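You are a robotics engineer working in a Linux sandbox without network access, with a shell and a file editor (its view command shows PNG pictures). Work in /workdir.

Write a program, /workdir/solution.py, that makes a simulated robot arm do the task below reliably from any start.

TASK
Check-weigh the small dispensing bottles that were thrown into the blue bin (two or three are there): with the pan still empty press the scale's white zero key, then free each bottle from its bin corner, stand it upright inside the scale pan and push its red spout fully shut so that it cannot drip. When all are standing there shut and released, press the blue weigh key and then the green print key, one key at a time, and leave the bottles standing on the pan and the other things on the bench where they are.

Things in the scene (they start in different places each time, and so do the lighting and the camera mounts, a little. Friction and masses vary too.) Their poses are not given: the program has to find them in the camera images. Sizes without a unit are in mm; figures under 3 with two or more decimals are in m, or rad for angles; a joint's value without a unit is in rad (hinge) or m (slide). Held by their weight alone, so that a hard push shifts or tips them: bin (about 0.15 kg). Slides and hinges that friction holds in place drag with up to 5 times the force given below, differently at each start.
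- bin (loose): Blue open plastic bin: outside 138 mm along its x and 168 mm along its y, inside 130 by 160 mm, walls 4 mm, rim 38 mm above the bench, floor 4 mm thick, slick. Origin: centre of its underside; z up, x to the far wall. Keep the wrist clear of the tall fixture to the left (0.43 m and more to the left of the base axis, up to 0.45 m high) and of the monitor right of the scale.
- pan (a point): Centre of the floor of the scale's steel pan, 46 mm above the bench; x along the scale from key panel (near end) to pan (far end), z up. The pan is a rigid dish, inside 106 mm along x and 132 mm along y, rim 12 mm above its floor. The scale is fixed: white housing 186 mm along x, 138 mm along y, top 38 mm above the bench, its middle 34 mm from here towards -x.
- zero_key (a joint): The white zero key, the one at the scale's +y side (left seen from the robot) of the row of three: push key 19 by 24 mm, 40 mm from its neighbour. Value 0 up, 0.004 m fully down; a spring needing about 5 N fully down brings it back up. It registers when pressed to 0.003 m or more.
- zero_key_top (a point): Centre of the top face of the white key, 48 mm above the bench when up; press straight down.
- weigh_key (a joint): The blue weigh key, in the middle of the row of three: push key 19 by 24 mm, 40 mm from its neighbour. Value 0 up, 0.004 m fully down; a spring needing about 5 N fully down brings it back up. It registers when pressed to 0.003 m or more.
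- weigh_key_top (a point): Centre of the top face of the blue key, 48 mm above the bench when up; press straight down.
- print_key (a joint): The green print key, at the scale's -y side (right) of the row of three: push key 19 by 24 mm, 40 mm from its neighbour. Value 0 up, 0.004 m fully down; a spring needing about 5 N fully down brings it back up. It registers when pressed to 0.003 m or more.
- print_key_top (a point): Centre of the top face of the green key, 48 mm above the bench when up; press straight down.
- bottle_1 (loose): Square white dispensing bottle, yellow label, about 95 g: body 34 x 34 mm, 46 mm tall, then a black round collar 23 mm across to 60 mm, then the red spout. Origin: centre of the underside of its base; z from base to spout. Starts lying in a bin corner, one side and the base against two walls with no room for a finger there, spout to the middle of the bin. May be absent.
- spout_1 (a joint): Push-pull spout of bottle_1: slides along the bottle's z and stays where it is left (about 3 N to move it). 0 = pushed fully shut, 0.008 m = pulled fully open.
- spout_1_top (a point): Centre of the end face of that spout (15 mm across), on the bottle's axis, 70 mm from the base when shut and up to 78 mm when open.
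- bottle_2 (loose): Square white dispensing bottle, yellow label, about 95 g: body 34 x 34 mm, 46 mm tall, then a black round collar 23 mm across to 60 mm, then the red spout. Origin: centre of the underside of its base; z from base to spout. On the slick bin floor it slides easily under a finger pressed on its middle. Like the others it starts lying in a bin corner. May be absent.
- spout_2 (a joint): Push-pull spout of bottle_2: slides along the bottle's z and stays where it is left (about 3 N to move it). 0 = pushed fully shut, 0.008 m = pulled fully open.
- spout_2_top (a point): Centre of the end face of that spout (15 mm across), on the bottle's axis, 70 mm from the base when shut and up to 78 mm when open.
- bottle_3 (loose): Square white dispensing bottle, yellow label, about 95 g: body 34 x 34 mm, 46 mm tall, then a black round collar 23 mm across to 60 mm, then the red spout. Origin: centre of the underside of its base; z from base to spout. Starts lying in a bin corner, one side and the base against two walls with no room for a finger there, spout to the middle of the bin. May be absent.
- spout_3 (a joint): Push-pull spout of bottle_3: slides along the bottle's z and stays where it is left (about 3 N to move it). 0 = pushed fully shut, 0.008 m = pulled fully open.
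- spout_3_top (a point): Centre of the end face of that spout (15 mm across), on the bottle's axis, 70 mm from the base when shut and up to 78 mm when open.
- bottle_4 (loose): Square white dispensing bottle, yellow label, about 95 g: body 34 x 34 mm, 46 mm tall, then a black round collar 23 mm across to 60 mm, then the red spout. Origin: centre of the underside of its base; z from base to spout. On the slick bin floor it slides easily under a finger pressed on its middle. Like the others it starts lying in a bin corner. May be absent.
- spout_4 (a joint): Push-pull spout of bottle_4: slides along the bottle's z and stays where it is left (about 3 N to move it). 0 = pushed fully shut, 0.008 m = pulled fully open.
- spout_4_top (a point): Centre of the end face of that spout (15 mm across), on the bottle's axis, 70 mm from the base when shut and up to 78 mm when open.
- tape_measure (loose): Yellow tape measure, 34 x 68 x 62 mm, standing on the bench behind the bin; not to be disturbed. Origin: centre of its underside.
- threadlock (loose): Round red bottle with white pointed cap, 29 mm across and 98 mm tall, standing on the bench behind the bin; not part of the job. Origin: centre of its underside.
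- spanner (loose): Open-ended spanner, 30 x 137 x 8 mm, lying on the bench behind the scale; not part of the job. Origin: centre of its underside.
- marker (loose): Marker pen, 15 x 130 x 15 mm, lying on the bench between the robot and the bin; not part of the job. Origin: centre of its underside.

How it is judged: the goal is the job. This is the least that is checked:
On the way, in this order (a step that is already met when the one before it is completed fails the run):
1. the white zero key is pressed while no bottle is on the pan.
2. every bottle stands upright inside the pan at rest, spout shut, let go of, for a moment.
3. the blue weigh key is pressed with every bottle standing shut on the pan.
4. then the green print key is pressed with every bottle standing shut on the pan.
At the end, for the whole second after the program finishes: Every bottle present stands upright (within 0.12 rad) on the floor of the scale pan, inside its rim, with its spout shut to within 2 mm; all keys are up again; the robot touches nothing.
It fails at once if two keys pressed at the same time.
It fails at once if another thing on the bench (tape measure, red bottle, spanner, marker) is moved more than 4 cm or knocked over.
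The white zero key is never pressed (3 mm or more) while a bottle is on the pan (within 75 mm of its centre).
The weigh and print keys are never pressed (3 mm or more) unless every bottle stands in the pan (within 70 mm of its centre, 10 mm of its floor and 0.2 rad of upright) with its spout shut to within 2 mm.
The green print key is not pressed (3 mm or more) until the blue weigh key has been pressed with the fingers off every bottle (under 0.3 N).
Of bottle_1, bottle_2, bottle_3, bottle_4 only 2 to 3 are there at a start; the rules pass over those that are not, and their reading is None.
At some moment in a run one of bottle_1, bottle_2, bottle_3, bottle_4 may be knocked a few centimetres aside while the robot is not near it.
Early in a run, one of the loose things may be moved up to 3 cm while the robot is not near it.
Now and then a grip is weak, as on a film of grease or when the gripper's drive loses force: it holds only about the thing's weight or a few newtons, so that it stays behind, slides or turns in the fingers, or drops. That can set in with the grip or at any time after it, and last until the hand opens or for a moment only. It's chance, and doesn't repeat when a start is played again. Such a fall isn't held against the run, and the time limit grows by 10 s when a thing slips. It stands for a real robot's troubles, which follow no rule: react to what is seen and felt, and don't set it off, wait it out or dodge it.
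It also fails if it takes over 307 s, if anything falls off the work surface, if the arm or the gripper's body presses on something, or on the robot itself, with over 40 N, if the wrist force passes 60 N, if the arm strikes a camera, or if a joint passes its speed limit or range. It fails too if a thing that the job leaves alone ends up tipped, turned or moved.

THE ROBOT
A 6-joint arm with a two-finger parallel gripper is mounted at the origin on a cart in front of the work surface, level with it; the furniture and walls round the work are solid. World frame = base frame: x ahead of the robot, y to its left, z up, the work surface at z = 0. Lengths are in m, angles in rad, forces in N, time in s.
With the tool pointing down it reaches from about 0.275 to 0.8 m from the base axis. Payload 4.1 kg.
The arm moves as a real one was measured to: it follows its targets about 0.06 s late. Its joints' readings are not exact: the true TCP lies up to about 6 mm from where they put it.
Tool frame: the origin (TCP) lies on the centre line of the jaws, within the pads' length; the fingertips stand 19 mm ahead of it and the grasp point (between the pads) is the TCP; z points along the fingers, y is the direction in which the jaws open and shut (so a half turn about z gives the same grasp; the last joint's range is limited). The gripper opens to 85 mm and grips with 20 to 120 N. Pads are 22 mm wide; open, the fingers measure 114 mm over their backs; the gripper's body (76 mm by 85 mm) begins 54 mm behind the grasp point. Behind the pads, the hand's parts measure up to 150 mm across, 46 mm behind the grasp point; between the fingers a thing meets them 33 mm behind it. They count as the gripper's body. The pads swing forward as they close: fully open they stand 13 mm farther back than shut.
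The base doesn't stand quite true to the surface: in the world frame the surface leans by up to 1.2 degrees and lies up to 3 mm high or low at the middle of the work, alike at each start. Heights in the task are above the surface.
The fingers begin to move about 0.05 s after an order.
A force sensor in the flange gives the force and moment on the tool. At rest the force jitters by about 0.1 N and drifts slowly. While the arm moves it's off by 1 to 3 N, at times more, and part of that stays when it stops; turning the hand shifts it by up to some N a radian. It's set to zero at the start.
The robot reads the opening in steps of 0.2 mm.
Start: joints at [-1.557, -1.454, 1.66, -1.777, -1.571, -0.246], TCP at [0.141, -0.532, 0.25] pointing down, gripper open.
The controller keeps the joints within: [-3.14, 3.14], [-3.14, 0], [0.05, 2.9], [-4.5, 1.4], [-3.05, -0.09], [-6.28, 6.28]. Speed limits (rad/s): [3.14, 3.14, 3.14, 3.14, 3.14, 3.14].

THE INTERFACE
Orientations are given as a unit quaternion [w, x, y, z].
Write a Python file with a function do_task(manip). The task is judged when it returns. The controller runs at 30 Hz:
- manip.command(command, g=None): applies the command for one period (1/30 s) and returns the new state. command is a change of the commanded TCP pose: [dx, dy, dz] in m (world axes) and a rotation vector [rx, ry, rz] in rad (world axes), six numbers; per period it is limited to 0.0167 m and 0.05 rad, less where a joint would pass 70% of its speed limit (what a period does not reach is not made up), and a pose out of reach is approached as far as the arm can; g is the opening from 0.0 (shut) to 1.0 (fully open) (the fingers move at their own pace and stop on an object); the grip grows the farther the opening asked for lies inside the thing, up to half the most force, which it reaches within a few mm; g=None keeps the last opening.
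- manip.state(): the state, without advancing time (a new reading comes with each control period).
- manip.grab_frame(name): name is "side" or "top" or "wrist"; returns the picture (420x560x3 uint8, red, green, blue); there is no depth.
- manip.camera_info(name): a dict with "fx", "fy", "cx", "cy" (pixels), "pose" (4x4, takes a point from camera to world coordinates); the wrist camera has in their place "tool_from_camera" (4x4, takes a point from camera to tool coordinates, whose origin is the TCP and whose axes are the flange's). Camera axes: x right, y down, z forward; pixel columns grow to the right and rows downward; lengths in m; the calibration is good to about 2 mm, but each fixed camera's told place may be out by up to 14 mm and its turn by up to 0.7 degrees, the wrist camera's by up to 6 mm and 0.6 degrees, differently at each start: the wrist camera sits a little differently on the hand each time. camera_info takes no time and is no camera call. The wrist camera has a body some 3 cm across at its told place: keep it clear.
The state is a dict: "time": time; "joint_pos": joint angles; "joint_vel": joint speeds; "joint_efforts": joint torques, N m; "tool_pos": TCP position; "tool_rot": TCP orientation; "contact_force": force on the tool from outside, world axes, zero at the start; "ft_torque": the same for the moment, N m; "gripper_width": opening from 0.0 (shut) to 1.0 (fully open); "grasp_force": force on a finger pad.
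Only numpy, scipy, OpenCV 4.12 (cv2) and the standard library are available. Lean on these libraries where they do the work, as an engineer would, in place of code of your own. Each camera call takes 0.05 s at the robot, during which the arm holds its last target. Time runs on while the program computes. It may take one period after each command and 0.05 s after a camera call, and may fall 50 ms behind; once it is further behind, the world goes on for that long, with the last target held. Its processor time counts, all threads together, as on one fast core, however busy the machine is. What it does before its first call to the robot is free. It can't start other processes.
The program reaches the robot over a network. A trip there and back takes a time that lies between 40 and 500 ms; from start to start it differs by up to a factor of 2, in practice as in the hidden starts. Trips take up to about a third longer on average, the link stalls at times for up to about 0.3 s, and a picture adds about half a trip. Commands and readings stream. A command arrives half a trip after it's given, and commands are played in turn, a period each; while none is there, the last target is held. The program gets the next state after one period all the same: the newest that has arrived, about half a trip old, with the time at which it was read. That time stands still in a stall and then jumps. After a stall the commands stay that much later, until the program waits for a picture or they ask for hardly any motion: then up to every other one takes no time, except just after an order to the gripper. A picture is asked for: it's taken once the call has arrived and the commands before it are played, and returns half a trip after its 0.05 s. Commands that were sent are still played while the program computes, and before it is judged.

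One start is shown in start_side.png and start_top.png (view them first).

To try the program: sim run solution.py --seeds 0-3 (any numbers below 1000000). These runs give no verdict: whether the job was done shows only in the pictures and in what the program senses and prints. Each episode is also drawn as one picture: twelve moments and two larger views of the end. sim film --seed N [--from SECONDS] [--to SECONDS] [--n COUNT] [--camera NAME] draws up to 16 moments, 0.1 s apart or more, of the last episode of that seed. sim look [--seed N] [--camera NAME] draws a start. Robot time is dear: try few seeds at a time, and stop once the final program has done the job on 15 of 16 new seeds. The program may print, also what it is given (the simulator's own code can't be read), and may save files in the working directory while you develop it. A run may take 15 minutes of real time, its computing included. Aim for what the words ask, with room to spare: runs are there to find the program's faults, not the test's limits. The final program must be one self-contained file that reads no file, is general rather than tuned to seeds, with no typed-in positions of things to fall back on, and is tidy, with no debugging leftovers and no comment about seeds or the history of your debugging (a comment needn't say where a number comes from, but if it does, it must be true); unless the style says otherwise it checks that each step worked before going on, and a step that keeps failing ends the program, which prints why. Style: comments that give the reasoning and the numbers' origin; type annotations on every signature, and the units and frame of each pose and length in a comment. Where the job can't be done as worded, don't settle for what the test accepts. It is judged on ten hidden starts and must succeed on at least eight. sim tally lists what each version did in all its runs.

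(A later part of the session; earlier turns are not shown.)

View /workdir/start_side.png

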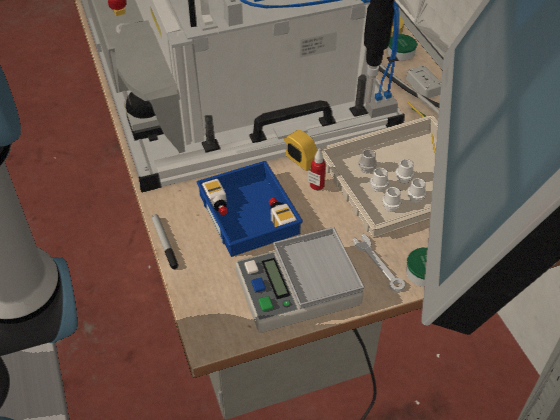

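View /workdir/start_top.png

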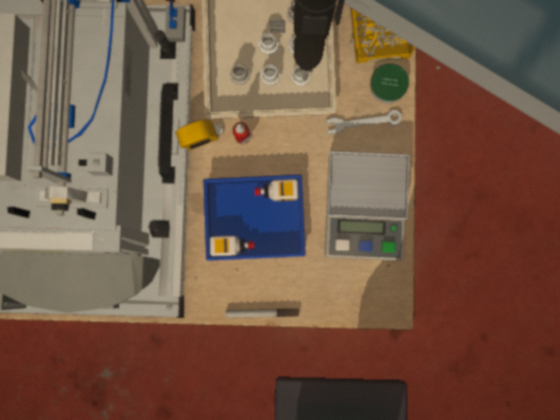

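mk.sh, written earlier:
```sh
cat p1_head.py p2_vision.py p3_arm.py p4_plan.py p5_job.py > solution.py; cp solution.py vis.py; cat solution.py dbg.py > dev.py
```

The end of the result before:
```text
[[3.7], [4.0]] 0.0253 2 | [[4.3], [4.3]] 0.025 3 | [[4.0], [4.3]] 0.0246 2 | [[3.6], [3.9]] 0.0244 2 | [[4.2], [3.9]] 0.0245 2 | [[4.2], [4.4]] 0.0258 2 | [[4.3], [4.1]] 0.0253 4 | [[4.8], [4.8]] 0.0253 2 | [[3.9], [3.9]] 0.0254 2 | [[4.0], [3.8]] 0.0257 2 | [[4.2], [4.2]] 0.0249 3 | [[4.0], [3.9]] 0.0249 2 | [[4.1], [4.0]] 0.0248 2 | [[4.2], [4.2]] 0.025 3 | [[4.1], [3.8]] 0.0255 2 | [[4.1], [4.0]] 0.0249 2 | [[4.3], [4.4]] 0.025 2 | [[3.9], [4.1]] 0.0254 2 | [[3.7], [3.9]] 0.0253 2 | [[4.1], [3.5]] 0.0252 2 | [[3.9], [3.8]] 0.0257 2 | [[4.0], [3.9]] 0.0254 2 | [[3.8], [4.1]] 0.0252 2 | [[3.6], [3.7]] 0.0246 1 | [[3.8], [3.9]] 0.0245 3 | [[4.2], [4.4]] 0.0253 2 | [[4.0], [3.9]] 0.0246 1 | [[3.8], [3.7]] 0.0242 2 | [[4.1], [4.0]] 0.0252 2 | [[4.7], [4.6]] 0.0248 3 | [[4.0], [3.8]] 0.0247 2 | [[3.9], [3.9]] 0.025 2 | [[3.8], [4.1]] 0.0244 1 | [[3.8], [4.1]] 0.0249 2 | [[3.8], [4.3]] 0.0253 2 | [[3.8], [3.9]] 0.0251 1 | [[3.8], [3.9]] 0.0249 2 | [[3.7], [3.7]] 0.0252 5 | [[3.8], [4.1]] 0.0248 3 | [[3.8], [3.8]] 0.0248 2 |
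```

```bash
cd /workdir && sh mk.sh && wc -l solution.py && sim tally; sim run solution.py --seeds 100-103
```

```text
1403 solution.py
version 1, probe.py: 1 runs, on seeds 0; peak wrist force 0 N, highest fall 0 mm, largest shift of a thing to be left alone 0 mm
version 2, probe.py: 2 runs, on seeds 1,5; peak wrist force 4 N, highest fall 0 mm, largest shift of a thing to be left alone 0 mm
version 3, probe.py: 2 runs, on seeds 2,6; peak wrist force 59 N, highest fall 0 mm, largest shift of a thing to be left alone 1 mm
version 4, dev.py: 1 runs, on seeds 2; peak wrist force 21 N, highest fall 0 mm, largest shift of a thing to be left alone 1 mm
version 5, dev.py: 2 runs, on seeds 1,3; peak wrist force 20 N, highest fall 0 mm, largest shift of a thing to be left alone 10 mm
version 6, dev.py: 3 runs, on seeds 1,3-4; peak wrist force 22 N, highest fall 0 mm, largest shift of a thing to be left alone 1 mm
version 7, dev.py: 3 runs, on seeds 1,5-6; peak wrist force 24 N, highest fall 0 mm, largest shift of a thing to be left alone 2 mm
version 8, inj.py: 3 runs, on seeds 3-4,6; peak wrist force 24 N, highest fall 26 mm, largest shift of a thing to be left alone 4 mm
version 9, inj.py: 3 runs, on seeds 3-5; peak wrist force 61 N, highest fall 20 mm, largest shift of a thing to be left alone 1 mm
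version 10, inj.py: 2 runs, on seeds 3,5; peak wrist force 25 N, highest fall 4 mm, largest shift of a thing to be left alone 1 mm
The program as it stands hasn't run.
seed 100: ran (104.67 s, 0.72 s of it while the program computed)
  peaks (forces smoothed over 0.04 s; joint_speed as a share of its limit): {'wrist_N': 21.38, 'joint_speed': 0.49}
  printed:
      16.8 s  zero key pressed
      19.3 s  2 bottles in the bin
      19.3 s  sliding a bottle by 35 mm
      28.5 s  gripping a bottle with the hand tilted -25 degrees
      44.4 s  bottle set down in the pan
      50.3 s  sliding a bottle by 15 mm
      64.4 s  gripping a bottle with the hand tilted -30 degrees
      80.0 s  bottle set down in the pan
      88.3 s  spout pushed shut
      91.2 s  spout pushed shut
      95.6 s  2 bottles stand in the pan; spouts seen open by at most 1.3 mm
      99.4 s  weigh key pressed
     102.7 s  print key pressed
     103.3 s  done
seed 101: ran (143.79 s, 1.43 s of it while the program computed)
  peaks (forces smoothed over 0.04 s; joint_speed as a share of its limit): {'wrist_N': 24.41, 'joint_speed': 0.48}
  printed:
      17.7 s  zero key pressed
      19.9 s  3 bottles in the bin
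      19.9 s  sliding a bottle by 35 mm
      29.5 s  gripping a bottle with the hand tilted -30 degrees
      44.9 s  bottle set down in the pan
      50.6 s  a bottle on the pan seems to have moved
      53.6 s  sliding a bottle by 30 mm
      63.6 s  gripping a bottle with the hand tilted -30 degrees
      79.6 s  bottle set down in the pan
      85.3 s  sliding a bottle by 35 mm
      95.1 s  gripping a bottle with the hand tilted -30 degrees
     115.2 s  bottle set down in the pan
     123.3 s  spout pushed shut
     126.3 s  spout pushed shut
     129.7 s  spout pushed shut
     134.6 s  3 bottles stand in the pan; spouts seen open by at most 0.6 mm
     138.8 s  weigh key pressed
     141.8 s  print key pressed
     142.4 s  done
seed 102: ran (195.47 s, 1.54 s of it while the program computed)
  peaks (forces smoothed over 0.04 s; joint_speed as a share of its limit): {'wrist_N': 21.94, 'joint_speed': 0.48}
  printed:
      18.1 s  zero key pressed
      20.6 s  3 bottles in the bin
      20.6 s  sliding a bottle by 20 mm
      35.4 s  gripping a bottle with the hand tilted -30 degrees
      43.2 s  setback: no sound grip on the body
      48.0 s  gripping a bottle with the hand tilted -30 degrees
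      64.1 s  bottle set down in the pan
      70.0 s  sliding a bottle by 30 mm
      79.6 s  gripping a bottle with the hand tilted -25 degrees
      95.9 s  bottle set down in the pan
     102.5 s  sliding a bottle by 35 mm
     112.3 s  sliding a bottle by 10 mm
     120.9 s  gripping a bottle with the hand tilted -25 degrees
     139.9 s  setback: the bottle slipped in the fingers and was put back
     147.3 s  gripping a bottle with the hand tilted -30 degrees
     165.8 s  bottle set down in the pan
     174.7 s  spout pushed shut
     178.7 s  spout pushed shut
     182.5 s  spout pushed shut
     186.1 s  3 bottles stand in the pan; spouts seen open by at most 0.6 mm
     190.3 s  weigh key pressed
     193.5 s  print key pressed
     194.1 s  done
seed 103: ran (252.02 s, 3.23 s of it while the program computed)
  peaks (forces smoothed over 0.04 s; joint_speed as a share of its limit): {'wrist_N': 21.67, 'joint_speed': 0.49}
  printed:
      17.6 s  zero key pressed
      20.0 s  3 bottles in the bin
      20.0 s  sliding a bottle by 35 mm
      37.7 s  gripping a bottle with the hand tilted -30 degrees
      51.2 s  setback: the bottle slipped in the fingers and was put back
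      64.6 s  gripping a bottle with the hand tilted -30 degrees
      76.9 s  setback: the bottle slipped in the fingers and was put back
      90.2 s  gripping a bottle with the hand tilted -30 degrees
     102.3 s  setback: the bottle slipped in the fingers and was put back
     115.7 s  gripping a bottle with the hand tilted -30 degrees
     127.4 s  setback: the bottle slipped in the fingers and was put back
     140.8 s  gripping a bottle with the hand tilted -30 degrees
     152.4 s  setback: the bottle slipped in the fingers and was put back
     165.9 s  gripping a bottle with the hand tilted -30 degrees
     173.5 s  setback: no sound grip on the body
     187.2 s  gripping a bottle with the hand tilted -30 degrees
     200.0 s  setback: the bottle slipped in the fingers and was put back
     213.3 s  gripping a bottle with the hand tilted -30 degrees
     225.6 s  setback: the bottle slipped in the fingers and was put back
     238.9 s  gripping a bottle with the hand tilted -30 degrees
     250.7 s  setback: the bottle slipped in the fingers and was put back
    stopped: too many setbacks
seed 100 drawn, picture: /workdir/pics/film_26_100.png
seed 101 drawn, picture: /workdir/pics/film_26_101.png
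seed 102 drawn, picture: /workdir/pics/film_26_102.png
seed 103 drawn, picture: /workdir/pics/film_26_103.png
4 run
```

View /workdir/pics/film_26_103.png

```bash
cd /workdir && cat p1_head.py p5_job.py
```

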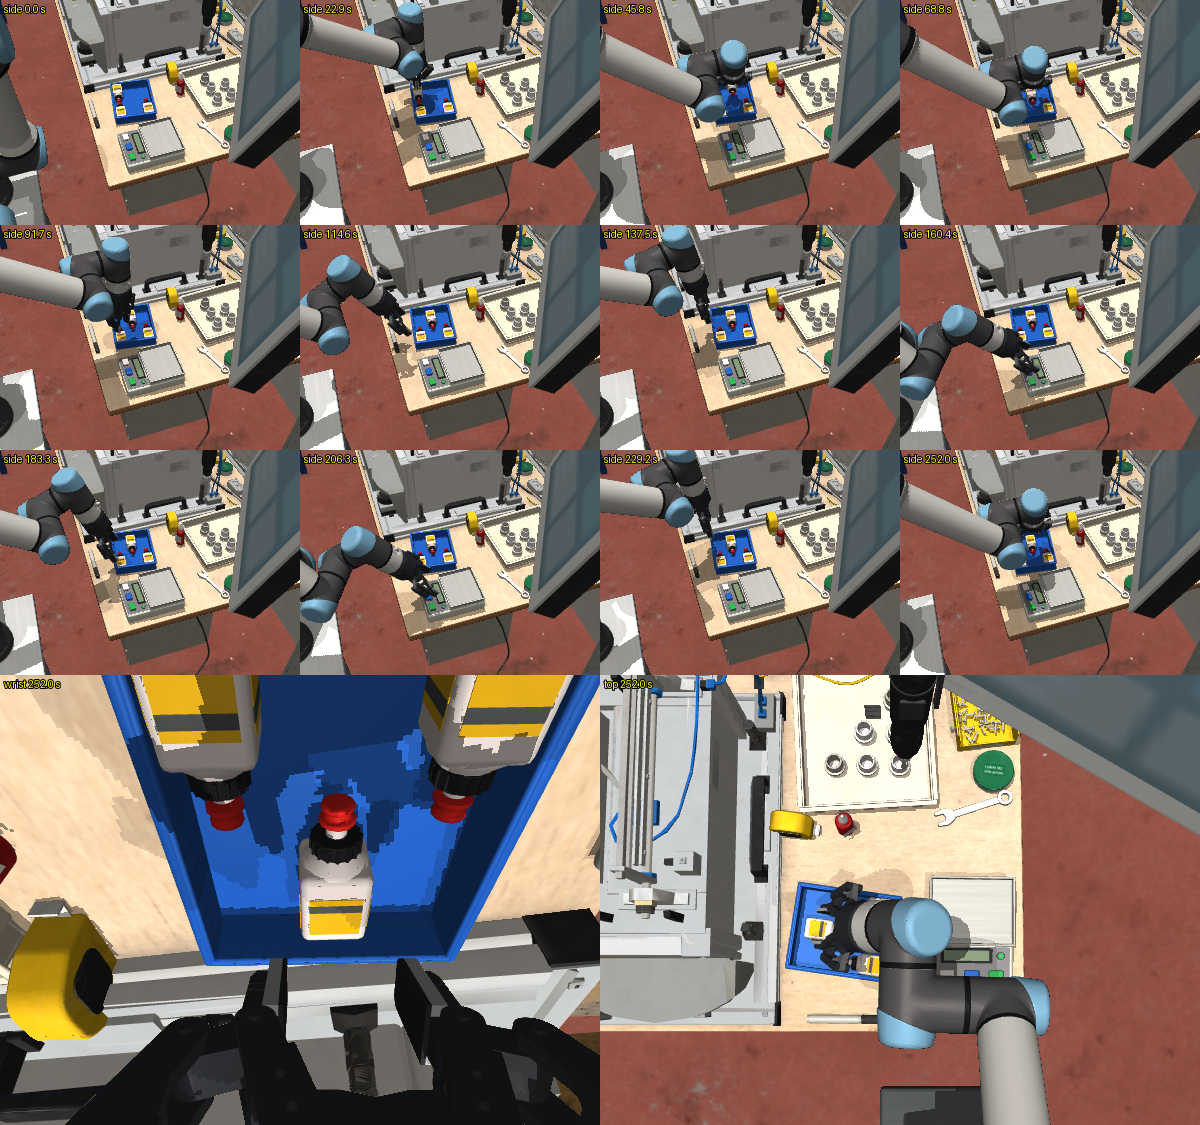

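```text
"""Check-weigh the dispensing bottles.

Outline: find the scale and the bin with the top camera, calibrate the wrist camera on the keys,
press zero, then repeat "look, do one thing" until every bottle stands in the pan: slide a bottle
off its wall under one fingertip, grip it with the hand leaning 30 degrees towards the spout, swing
the hand through a quarter turn and set the bottle down. Then shut the spouts, weigh and print.

Units are m, rad, N and s. "World" is the robot's base frame as the joint readings give it; the wrist
camera is calibrated in that same frame, so most of the readings' error cancels. Other frames:
  tool:   origin at the TCP, z along the fingers, y across the jaws, x towards the wrist camera
  bottle: origin at the centre of the base, z towards the spout, x and y normal to the side faces
  pan:    origin at the centre of the pan's floor, x from the keys to the pan, z up
  bin:    origin at the centre of its underside, x towards the far wall, z up
"""
from __future__ import annotations

from dataclasses import dataclass, replace
from enum import Enum
from functools import partial
from itertools import pairwise, product
from typing import Any, Iterable, Iterator, Sequence

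import cv2
import numpy as np
from scipy.ndimage import map_coordinates
from scipy.optimize import least_squares
from scipy.signal import find_peaks
from scipy.spatial.transform import Rotation

Array = np.ndarray
UP = np.array([0.0, 0.0, 1.0])

# Sizes from the task sheet, m.
KEY_PITCH = 0.040
KEY_TOP = 0.048                         # above the bench
KEY_TRAVEL = 0.004
PAN_FLOOR = 0.046                       # above the bench
PAN_HALF = np.array([0.053, 0.066])     # inside, along pan x and y
PAN_RIM = 0.012                         # above the pan's floor
BIN_HALF = np.array([0.065, 0.080])     # inside, along bin x and y
BIN_WALL = 0.004                        # also the floor's thickness
BIN_RIM = 0.038                         # above the bench
BODY_HALF = 0.017                       # half the bottle's width
SPOUT_SHUT = 0.070                      # bottle z of the spout's end when shut
SPOUT_TRAVEL = 0.008
FULL_OPENING = 0.085
FINGERTIP = 0.019                       # tool z of the shut fingertips

# Sizes measured in wrist pictures unless noted, m.
KEYS_TO_PAN = 0.105                     # blue key to the pan's centre, along pan x
KEY_BLOB_DEPTH = 0.0033                 # a key's sides show too, so its blob centres this far below its top
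LABEL_HALF = 0.0123                     # half the label's width
LABEL_BANDS = ((0.0077, 0.0241), (0.0291, 0.0326))  # bottle z of the yellow either side of the stripe
LIP_HALF = np.array([0.0717, 0.0867])   # outline of the bin's rolled lip, along bin x and y
LIP_HEIGHT = 0.0355                     # of that outline, above the bench
CAP_CENTRE = 0.0635                     # bottle z of the middle of the red cap when shut
MIDDLE = 0.026                          # bottle z of the centre of mass, estimated from the shape


class GiveUp(Exception):
    """A step keeps failing; the message says which."""


# ------------------------------------------------------------------------------------------ geometry

@dataclass(frozen=True)
class Pose:
    """Rigid transform from a child frame to its parent: rot is 3x3, pos is in m in the parent."""
    rot: Array
    pos: Array

    def apply(self, points: Array | Sequence[float]) -> Array:
        return np.asarray(points) @ self.rot.T + self.pos

    def inverse(self) -> Pose:
        return Pose(self.rot.T, -self.rot.T @ self.pos)

    def moved(self, shift: Array) -> Pose:
        """Shifted by `shift` (m, parent frame)."""
        return Pose(self.rot, self.pos + shift)

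    def __matmul__(self, child: Pose) -> Pose:
        return Pose(self.rot @ child.rot, self.apply(child.pos))

    @property
    def yaw(self) -> float:
        return float(np.arctan2(self.rot[1, 0], self.rot[0, 0]))


def level_pose(pos: Array | Sequence[float], yaw: float) -> Pose:
    """Upright frame at `pos` (m, world) turned by `yaw` (rad) about z."""
    return Pose(Rotation.from_euler("z", yaw).as_matrix(), np.array(pos, float))


def hand_rotation(yaw: float, tilt: float) -> Array:
    """Tool axes in the world. With tilt 0 the fingers point down and the camera is on the side that `yaw`
    (rad) points to; a positive tilt (rad) swings the fingertips that way, about the level jaw axis."""
    return Rotation.from_euler("ZYX", [yaw, -tilt, np.pi]).as_matrix()


@dataclass(frozen=True)
class HandPose:
    """TCP position (m, world) with the yaw and tilt (rad) of `hand_rotation`."""
    pos: Array
    yaw: float
    tilt: float = 0.0

    @property
    def pose(self) -> Pose:
        return Pose(hand_rotation(self.yaw, self.tilt), self.pos)

    @property
    def lean_away(self) -> float:
        """How far the wrist is beyond the TCP along world x, as a share of its distance from it."""
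        return -np.sin(self.tilt) * np.cos(self.yaw)

    def moved(self, shift: Array) -> HandPose:
        """Shifted by `shift` (m, world)."""
        return HandPose(self.pos + shift, self.yaw, self.tilt)

    def at_height(self, z: float) -> HandPose:
        """The same pose with the TCP at world height `z` (m)."""
        return self.moved(UP * (z - self.pos[2]))


@dataclass(frozen=True)
class Boxes:
    """Oriented boxes in one frame: centres (n, 3) m, axes (n, 3, 3) as columns, half sizes (n, 3) m."""
    centre: Array
    axes: Array
    half: Array

    @staticmethod
    def spanning(*spans: Sequence[float]) -> Boxes:
        """Axis-aligned boxes, each given as (x0, x1, y0, y1, z0, z1) in m."""
        ends = np.array(spans, float).reshape(-1, 3, 2)
        return Boxes(ends.mean(2), np.tile(np.eye(3), (len(ends), 1, 1)), np.ptp(ends, axis=2) / 2)

    def at(self, pose: Pose) -> Boxes:
        return Boxes(pose.apply(self.centre), pose.rot @ self.axes, self.half)

    def __add__(self, other: Boxes) -> Boxes:
        return Boxes(np.r_[self.centre, other.centre], np.r_[self.axes, other.axes], np.r_[self.half, other.half])

    def gap(self, other: Boxes, shifts: Array = np.zeros((1, 3))) -> Array:
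        """Clearance (m, negative if overlapping) to `other` for each of the shifts (k, 3) m of these boxes.
        This is the separating-axis test, which never overstates a clearance."""
        i, j = np.indices((len(self.half), len(other.half))).reshape(2, -1)
        mine, theirs = self.axes[i].swapaxes(1, 2), other.axes[j].swapaxes(1, 2)
        edges = np.cross(mine[:, :, None], theirs[:, None]).reshape(-1, 9, 3)
        normals = np.concatenate([mine, theirs, edges], axis=1)
        length = np.linalg.norm(normals, axis=2, keepdims=True)
        normals = np.where(length > 1e-6, normals / np.maximum(length, 1e-6), mine[:, :1])
        reach = (np.abs(normals @ self.axes[i]) @ self.half[i, :, None]
                 + np.abs(normals @ other.axes[j]) @ other.half[j, :, None])
        apart = normals @ (self.centre[i] - other.centre[j])[:, :, None]
        # A pair farther apart than the longest shift plus 2 cm cannot decide any question asked here.
        unshifted = (np.abs(apart) - reach).max(axis=(1, 2))
        near = unshifted <= max(np.linalg.norm(shifts, axis=1).max() + 0.02, unshifted.min())
        return (np.abs(apart[near] + normals[near] @ shifts.T) - reach[near]).max(axis=1).min(axis=0)


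def tray_walls(half: Array, wall: float, bottom: float, top: float) -> Boxes:
    """Four walls round an inside of half size `half`, in the tray's frame; all in m."""
    x, y = half
    return Boxes.spanning((x, x + wall, -y - wall, y + wall, bottom, top),
                          (-x - wall, -x, -y - wall, y + wall, bottom, top),
                          (-x, x, y, y + wall, bottom, top), (-x, x, -y - wall, -y, bottom, top))


def tip_reach(opening: float) -> float:
    """Tool z (m) of the fingertips at `opening` (m); the pads swing back 13 mm as they open fully."""
    return FINGERTIP - 0.013 * (opening / FULL_OPENING) ** 2.7


def hand_boxes(opening: float) -> Boxes:
    """The hand at `opening` (m), tool frame, m. Sizes follow the task sheet; the knuckles and the wrist
    housing are generous guesses for this kind of gripper and arm."""
    face, tip = opening / 2, tip_reach(opening)
    fingers = [(-width, width, side * face, side * (face + thick), tip - back, tip - front)
               for side in (-1, 1)
               for width, thick, front, back in ((0.011, 0.009, 0.0, 0.012), (0.011, 0.0145, 0.012, 0.044),
                                                 (0.014, 0.032, 0.044, 0.070))]
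    return Boxes.spanning(*fingers,
                          (-0.020, 0.020, -0.075, 0.075, -0.095, -0.046),   # linkage
                          (-0.038, 0.038, -0.043, 0.043, -0.160, -0.054),   # body
                          (0.053, 0.093, -0.036, 0.005, -0.142, -0.102),    # camera, with its mounting error
                          (-0.042, 0.042, -0.042, 0.042, -0.315, -0.160))   # wrist


# Body, collar and open spout; bottle frame, m.
BOTTLE_BOXES = Boxes.spanning((-BODY_HALF, BODY_HALF, -BODY_HALF, BODY_HALF, 0.0, 0.048),
                              (-0.0115, 0.0115, -0.0115, 0.0115, 0.048, 0.060),
                              (-0.0075, 0.0075, -0.0075, 0.0075, 0.060, SPOUT_SHUT + SPOUT_TRAVEL))
# Rim, pan floor, housing and key row; pan frame, m.
PAN_WALLS = tray_walls(PAN_HALF, 0.003, -0.008, PAN_RIM)
SCALE_BOXES = Boxes.spanning((-0.053, 0.053, -0.066, 0.066, -0.008, 0.0),
                             (-0.127, 0.059, -0.069, 0.069, -PAN_FLOOR, -0.006),
                             (-0.115, -0.095, -0.052, 0.052, -0.008, KEY_TOP - PAN_FLOOR))
BIN_WALLS = tray_walls(BIN_HALF, BIN_WALL, 0.0, BIN_RIM)
# Keep-out zone on the left; world, m. The task sheet gives the tall part from y = 0.43. The fixed cameras
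# show a frame, a post with a shield, and a cabinet stepping out in front of that.
FIXTURE = Boxes.spanning((0.3, 1.0, 0.325, 0.8, 0.0, 0.05), (0.3, 1.0, 0.355, 0.8, 0.0, 0.22),
                         (0.3, 1.0, 0.380, 0.8, 0.0, 0.30), (0.3, 1.0, 0.430, 0.8, 0.0, 0.45))
# Keep-out zones overhead, from the fixed cameras; world, m: the hanging screwdriver, the back of the bench,
# and the monitor, whose lower edge runs slantwise past the scale's far right corner.
OVERHEAD = (Boxes.spanning((0.705, 0.8, 0.09, 0.17, 0.24, 0.8), (0.76, 1.0, -0.1, 0.8, 0.1, 0.8))
            + Boxes.spanning((-0.05, 0.6, -0.1, 0.0, 0.3, 0.8)).at(level_pose([0.58, -0.305, 0.0], 1.07)))


# ----------------------------------------------------------------------------------------------- job

LATEST_TIME = 340.0     # s; the limit is 307 s plus 10 s for each slip
MOST_SETBACKS = 8
WEAK_GRIP = 30.0        # N; a sound grip reads 60
KEY_OFFSETS = {"zero": KEY_PITCH, "weigh": 0.0, "print": -KEY_PITCH}    # pan y, m
# Calibration views of the keys: (yaw rad, tilt rad, distance m, pixel column, pixel row). The spread of
# yaw, tilt and distance is what tells the camera's shift on the hand from its turn.
CALIBRATION_VIEWS = ((-1.4, 0.0, 0.19, 280, 170), (-1.4, -0.3, 0.27, 430, 100), (-0.6, 0.3, 0.22, 140, 130),
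                     (0.0, 0.4, 0.19, 280, 190), (0.0, 0.0, 0.28, 280, 80), (0.7, 0.25, 0.22, 420, 130),
                     (1.4, -0.3, 0.27, 140, 110), (1.4, 0.0, 0.19, 280, 170))


class Hold(Enum):
    """The state of a grip. The value is how much sooner than planned (m) the bottle may touch the bin."""
    FIRM = 0.009
    SLIPPED = 0.025
    UNSEEN = 0.05
    GONE = 0.0


class Job:
    """Carries out the task, keeping its picture of the scene up to date."""

    def __init__(self, manip: Any) -> None:
        self.manip = manip
        self.arm = Arm(manip)
        self.info = {name: manip.camera_info(name) for name in ("top", "side", "wrist")}
        mount = np.array(self.info["wrist"]["tool_from_camera"])
        self.mount = Pose(mount[:3, :3], mount[:3, 3])      # wrist camera to tool
        self.scene: Scene
        self.count = 2                      # bottles to weigh; at least two
        self.held: Pose | None = None       # bottle to tool
        self.held_spout = 0.0               # how far its spout is open, m
        self.side_error: Array | None = None    # pixels by which the side camera's told pose is out

    def say(self, text: str) -> None:
        print(f"{self.arm.state['time']:6.1f} s  {text}")

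    # Looking

    def picture(self, name: str = "wrist") -> View:
        if name == "wrist":
            self.arm.settle()
        image = self.manip.grab_frame(name)
        self.arm.state = self.manip.state()
        if name == "wrist":
            return View(image, self.info[name], self.arm.tool @ self.mount, self.arm.tool)
        pose = np.array(self.info[name]["pose"])
        return View(image, self.info[name], Pose(pose[:3, :3], pose[:3, 3]), self.arm.tool)

    def aim(self, point: Array, yaw: float, tilt: float, distance: float, column: float, row: float) -> HandPose:
        """Hand pose from which the world `point` (m) is seen at the given pixel, `distance` (m) deep."""
        info = self.info["wrist"]
        seen = distance * np.array([(column - info["cx"]) / info["fx"], (row - info["cy"]) / info["fy"], 1.0])
        return HandPose(point - hand_rotation(yaw, tilt) @ self.mount.apply(seen), yaw, tilt)

    def locate(self) -> None:
        """Finds the scale and the bin roughly from above, then the scale exactly with the wrist camera."""
        top, side = self.picture("top"), self.picture("side")
        pixels = find_keys(top)
        if pixels is None:
            raise GiveUp("cannot see the scale's keys")
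        keys = top.lift(pixels, KEY_TOP).mean(axis=0)
        views = []
        for spec in CALIBRATION_VIEWS:
            self.arm.move(self.aim(keys, *spec))
            views.append(self.picture())
        self.mount, pan = fit_keys(views, self.mount)
        # The keys also show by how much the fixed cameras' told poses are out.
        true_keys = pan.apply([(-KEYS_TO_PAN, y, KEY_TOP - PAN_FLOOR - KEY_BLOB_DEPTH) for y in (0.0, -KEY_PITCH)])
        top.camera = top.camera.moved((true_keys.mean(axis=0) - keys) * [1, 1, 0])
        rim = top.lift(bin_outline(top, BIN_RIM), BIN_RIM)
        centre = np.r_[cv2.minAreaRect(rim[:, :2].astype(np.float32))[0], pan.pos[2] - PAN_FLOOR]
        self.scene = Scene(pan, level_pose(centre, 0.0), [], find_bystanders(top, centre))
        if (pixels := find_keys(side)) is not None:
            self.side_error = (pixels - side.project(true_keys)).mean(axis=0)

    def stereo(self, *poses: HandPose) -> list[View]:
        """Pictures from two poses, the nearer first, with the fingers open and so out of the way."""
        self.arm.opening = FULL_OPENING
        views = []
        for pose in sorted(poses, key=lambda pose: np.linalg.norm(pose.pos - self.arm.target.pos)):
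            self.travel(pose)
            views.append(self.picture())
        return views

    def record(self, views: Sequence[View], region: Pose, half: Sequence[float]) -> int:
< truncated lines 299-370 >
...) -> Hold:
        """Checks the held bottle by the opening and the wrist camera, and updates its pose if it has slipped."""
        finder = BottleFinder([self.picture()])
        if self.arm.width < 0.012:      # narrower than the spout
            self.held = None
            return Hold.GONE
        tool, held = self.arm.tool, self.held
        expected = Bottle(tool @ held, self.held_spout, 0.0)
        seen = finder.refine(expected.pose, trust=0.004)
        # The cap is close to the camera and shows any slip across the line of sight; depth needs the label.
        sunk = seen.match > 0.8 and np.linalg.norm(seen.middle - expected.middle) > 0.007
        if finder.still_shows(expected) and not sunk:
            return Hold.FIRM if self.arm.state["grasp_force"] > WEAK_GRIP else Hold.SLIPPED
        if seen.match < 0.8:
            # Between the pads it can only slide in, and turn about, the jaws' plane.
            turns = Rotation.from_euler("y", np.arange(-104, 105, 8)[:, None], degrees=True).as_matrix()
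            slips = [Pose(turn, np.array([x, 0, z]))
                     for turn, x, z in product(turns, *[np.arange(-0.024, 0.025, 0.004)] * 2)]
            poses = [tool @ slip @ held for slip in slips]
            seen = finder.best_of(np.array([pose.rot for pose in poses]), np.array([pose.pos for pose in poses]))
            if seen is None:
                return Hold.UNSEEN
        self.held = tool.inverse() @ seen.pose
        return Hold.SLIPPED

    # Acting

    def travel(self, goal: HandPose) -> None:
        """Moves clear of everything known, with whatever is in the hand."""
        carried = hand_boxes(self.arm.width) + hand_boxes(self.arm.opening)
        if self.held is not None:
            carried = hand_boxes(2 * BODY_HALF) + BOTTLE_BOXES.at(self.held)
        for waypoint in self.scene.route(self.arm.target, goal, carried):
            self.arm.move(waypoint)

    def climb(self) -> None:
        """Straight up until the fingers clear a bottle standing on the pan, wherever one may have landed."""
        self.arm.rise(max(0.01, self.scene.bench + 0.16 - self.arm.target.pos[2]))

    def poke(self, touch: HandPose, force: float, depth: float, limit: float) -> float | None:
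        """Presses with the shut fingers on a face expected at `touch`, at most `depth` (m) beyond it.
        Forces (N) and the result are as for `Arm.press`."""
        self.arm.opening = 0.0
        self.travel(touch.moved(UP * 0.02))
        self.arm.set_fingers(0.0)
        self.arm.move(touch.moved(UP * 0.004), 0.1)
        return self.arm.press(force, touch.pos[2] - depth, limit)

    def key_touch(self, name: str) -> HandPose:
        pan = self.scene.pan
        return HandPose(pan.apply([-KEYS_TO_PAN, KEY_OFFSETS[name], KEY_TOP - PAN_FLOOR + FINGERTIP]), pan.yaw)

    def press_key(self, name: str) -> None:
        """Pushes with twice the spring's 5 N; that force at the key's full depth shows it is on its stop."""
        touch = self.key_touch(name)
        for _ in range(3):
            bottom = self.poke(touch, force=10.0, depth=KEY_TRAVEL + 0.004, limit=20.0)
            for _ in range(6):
                self.arm.step(self.arm.target)
            self.arm.rise(0.022)
            if bottom is not None and abs(bottom + KEY_TRAVEL - touch.pos[2]) < 0.003:
                self.say(f"{name} key pressed")
                return
        raise GiveUp(f"the {name} key does not go down as it should")

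    def slide(self, slide: Slide) -> None:
        """Drags a lying bottle under the fingertips, then looks where it has ended up."""
        scene, bottle = self.scene, slide.bottle
        self.say(f"sliding a bottle by {1000 * np.linalg.norm(slide.shift):.0f} mm")
        if self.poke(slide.touch, force=4.0, depth=0.004, limit=16.0) is None:
            raise Setback("no bottle under the finger")
        self.arm.drag(slide.shift, force=8.0)
        self.arm.rise(0.02)
        if scene.in_bin(bottle):
            self.survey_bin()
        elif scene.over_pan(bottle):
            self.survey_pan()
        else:
            scene.bottles.remove(bottle)
            self.survey_bench(bottle.middle)
        if any(np.linalg.norm(other.middle - bottle.middle) < 0.002 for other in scene.bottles):
            raise Setback("the bottle did not slide")

    def pick(self, grasp: Grasp) -> None:
        """Grips the bottle and lifts it clear; leaves its pose in `held`."""
        arm, bottle = self.arm, grasp.bottle
        self.say(f"gripping a bottle with the hand tilted {np.degrees(grasp.hand.tilt):.0f} degrees")
        arm.opening = GRASP_OPENING
        above = grasp.hand.moved(UP * 0.036)      # the fingertips are just above the body
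        self.travel(above.moved(UP * 0.015))
        arm.set_fingers(GRASP_OPENING)
        arm.move(above, 0.1)
        seen = BottleFinder([self.picture()]).refine(bottle.pose, trust=0.002)
        if seen.match < GOOD_MATCH or np.linalg.norm(seen.middle - bottle.middle) > 0.005:
            raise Setback("the bottle is no longer where it was")
        if arm.press(8.0, grasp.hand.pos[2], limit=32.0) is not None:
            raise Setback("the fingers met something on the way down")
        arm.set_fingers(0.0)
        if abs(arm.width - 2 * BODY_HALF) > 0.004 or arm.state["grasp_force"] < WEAK_GRIP:
            arm.set_fingers(GRASP_OPENING)
            raise Setback("no sound grip on the body")
        self.scene.bottles.remove(bottle)
        self.held, self.held_spout = grasp.held, bottle.spout
        arm.rise(0.05)
        self.require_firm_grip()

    def set_down(self, hand: HandPose, doubt: float) -> None:
        """Lowers the held bottle until it bears, expected at `hand` but up to `doubt` (m) sooner, and lets go."""
        self.arm.move(hand.moved(UP * doubt), 0.1)
        self.arm.press(4.0, hand.pos[2] - 0.003, limit=24.0)
        self.arm.set_fingers(max(RELEASE_OPENING, self.arm.width + 0.008))
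        self.scene.bottles.append(laid_flat(Bottle(self.arm.tool @ self.held, self.held_spout, 0.0)))
        self.held = None
        self.arm.rise(0.06)

    def lay_in_bin(self, hold: Hold = Hold.FIRM) -> None:
        """Sets the held bottle down in the bin, where it can be gripped afresh."""
        hand = self.scene.plan_laying(self.held)
        if hold is Hold.UNSEEN:     # it may hang far lower than thought, so cross over high
            self.climb()
            self.travel(hand.at_height(self.arm.target.pos[2]))
        else:
            self.travel(hand.moved(UP * 0.06))
        self.set_down(hand, hold.value)

    def require_firm_grip(self) -> None:
        """A grip that has slipped may go on slipping, so the bottle goes back into the bin."""
        hold = self.look_in_hand()
        if hold is Hold.GONE:
            raise Setback("the bottle has dropped")
        if hold is not Hold.FIRM:
            self.lay_in_bin(hold)
            raise Setback("the bottle slipped in the fingers and was put back")

    def stand_in_pan(self) -> None:
        """Turns the held bottle upright over the bin, where a drop does no harm, and stands it in the pan."""
        scene, hover = self.scene, UP * (PAN_RIM + 0.012)
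        hand, hold = scene.plan_placing(self.held), Hold.FIRM
        if hand is not None and np.linalg.norm((self.arm.target.pos - scene.bin.pos)[:2]) < 0.1:
            # The last degrees are left for the way over: here they would take joint 4 close to its limit.
            self.travel(HandPose(np.r_[scene.bin.pos[:2], (hand.pos + hover)[2]], hand.yaw, min(hand.tilt, 0.95)))
            self.require_firm_grip()
            if not self.pan_as_seen():
                self.lay_in_bin()
                self.recheck_pan()
                raise Setback("the pan had changed, so the bottle was put back")
        if hand is not None:
            self.travel(hand.moved(hover))
            hold = self.look_in_hand()
            if hold is Hold.GONE:
                raise Setback("the bottle has dropped")
            # This close to the pan, a bottle that has slipped is safer stood as it hangs than carried back.
            if hold is not Hold.FIRM:
                hand = None if hold is Hold.UNSEEN else scene.plan_placing(self.held)
        if hand is None:
            raise Setback("the bottle cannot be stood as it is held")
        if hold is Hold.SLIPPED:
            self.travel(hand.moved(hover))
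        self.set_down(hand, hover[2])
        self.say("bottle set down in the pan" + (", after slipping in the fingers" if hold is Hold.SLIPPED else ""))

    def advance(self, loose: Sequence[Bottle]) -> None:
        """Does the most direct thing that brings one of the `loose` bottles nearer to standing in the pan."""
        scene = self.scene
        # A bottle that has fallen on the pan goes first: it takes up the others' room.
        loose = list(filter(scene.over_pan, loose)) or loose

        def best_slide(bottles: Iterable[Bottle], grips: Sequence[Grip]) -> Slide | None:
            slides = filter(None, (scene.plan_slide(bottle, grips) for bottle in bottles))
            return max(slides, key=lambda slide: slide.merit, default=None)

        def first_grasp(bottles: Iterable[Bottle], grips: Sequence[Grip]) -> Grasp | None:
            return next(filter(None, (scene.plan_grasp(bottle, grips) for bottle in bottles)), None)

        def stand(bottles: Iterable[Bottle]) -> bool:
            for grasp in filter(None, (scene.plan_grasp(bottle, STANDING_GRIPS) for bottle in bottles)):
                if scene.without(grasp.bottle).plan_placing(grasp.held) is not None:
                    self.pick(grasp)
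                    self.stand_in_pan()
                    self.survey_pan()
                    if any(map(scene.in_bin, scene.bottles)):
                        self.survey_bin()
                    return True
            return False

        if stand(loose):
            return
        standing = list(filter(scene.stands_in_pan, scene.bottles))
        if not scene.over_pan(loose[0]) and first_grasp(loose, STANDING_GRIPS):
            # There is no room on the pan, so a bottle must have been knocked out of its slot: move it back.
            strays = [bottle for bottle in standing if scene.slot_error(bottle) > 0.005]
            if stand(sorted(strays, key=scene.slot_error, reverse=True)):
                return
            raise Setback("no room on the pan")
        # Only the bin's floor is known to be slick, so elsewhere lifting is tried before sliding.
        plan = (best_slide(filter(scene.in_bin, loose), STANDING_GRIPS) or first_grasp(loose, [CROSS_GRIP])
                or best_slide(loose, [CROSS_GRIP]))
        if plan is None and scene.over_pan(loose[0]):
            # Its standing neighbours are in the way: park the nearest in the bin.
            standing.sort(key=lambda bottle: np.linalg.norm(bottle.middle - loose[0].middle))
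            plan = first_grasp(standing, STANDING_GRIPS)
        if plan is None:
            raise Setback("no way to reach any remaining bottle")
        if isinstance(plan, Slide):
            self.slide(plan)
        else:
            self.pick(plan)
            self.lay_in_bin()
            self.survey_bin()

    def shut_spout(self, bottle: Bottle) -> None:
        """Pushes with 20 N, above the spout's worst drag of 15 N, and checks the height at which it stops."""
        stroke = max(bottle.spout, 0.0)
        # The camera points to the left, away from the monitor.
        touch = HandPose(bottle.pose.pos + UP * (SPOUT_SHUT + stroke + FINGERTIP), self.scene.pan.yaw + np.pi / 2)
        bottom = self.poke(touch, force=20.0, depth=stroke + 0.004, limit=30.0)
        self.arm.rise(0.026)
        if bottom is None or abs(bottom - FINGERTIP - SPOUT_SHUT - self.scene.pan.pos[2]) > 0.004:
            raise Setback("a spout did not stop at the shut height")
        self.scene.bottles[self.scene.bottles.index(bottle)] = replace(bottle, spout=0.0)
        self.say("spout pushed shut")

    def recover(self) -> None:
        """After a setback: gets clear, empties the hand and looks at everything again."""
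        scene = self.scene
        self.climb()
        if self.held is not None and (hold := self.look_in_hand()) is not Hold.GONE:
            self.lay_in_bin(hold)
        self.survey_bin()
        if len(scene.bottles) < self.count or not all(map(scene.in_bin, scene.bottles)):
            self.survey_pan()

    def load_pan(self) -> None:
        """Works until every bottle is seen standing in the pan with its spout shut."""
        scene, setbacks, shaken, pressed = self.scene, 0, False, False
        while setbacks <= MOST_SETBACKS:
            if self.arm.state["time"] > LATEST_TIME:
                raise GiveUp("out of time")
            try:
                if shaken:
                    self.recover()
                    shaken = False
                if len(scene.bottles) < self.count:
                    self.search()
                if loose := [bottle for bottle in scene.bottles if not scene.stands_in_pan(bottle)]:
                    pressed = False
                    if self.pan_as_seen():
                        self.advance(loose)
                    else:
                        self.recheck_pan()
                    continue
                # Every spout gets one push; after that, those that still look more than 1.5 mm open.
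                unshut = [bottle for bottle in scene.bottles if not pressed or bottle.spout > 0.0015]
                if not unshut:
                    self.say(f"{len(scene.bottles)} bottles stand in the pan; spouts seen open by at most "
                             f"{1000 * max(0.0, *(bottle.spout for bottle in scene.bottles)):.1f} mm")
                    return
                if pressed:
                    setbacks += 1
                    self.say("a spout still looks open")
                for bottle in unshut:
                    self.shut_spout(bottle)
                pressed = True
                self.survey_pan()
            except Setback as why:
                setbacks, shaken = setbacks + 1, True
                self.say(f"setback: {why}")
        raise GiveUp("too many setbacks")

    def run(self) -> None:
        self.locate()
        self.press_key("zero")
        self.survey_bin()
        self.say(f"{len(self.scene.bottles)} bottles in the bin")
        for _ in range(3):
            self.load_pan()
            self.arm.opening = 0.0
            self.travel(self.key_touch("weigh").moved(UP * 0.02))
            if self.pan_as_seen():
                break
            self.recheck_pan()
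        else:
            self.load_pan()
        self.press_key("weigh")
        self.press_key("print")
        self.arm.rise(0.03)
        self.arm.settle()
        self.say("done")


def do_task(manip: Any) -> None:
    try:
        Job(manip).run()
    except (GiveUp, Setback) as why:
        print(f"stopped: {why}")
```

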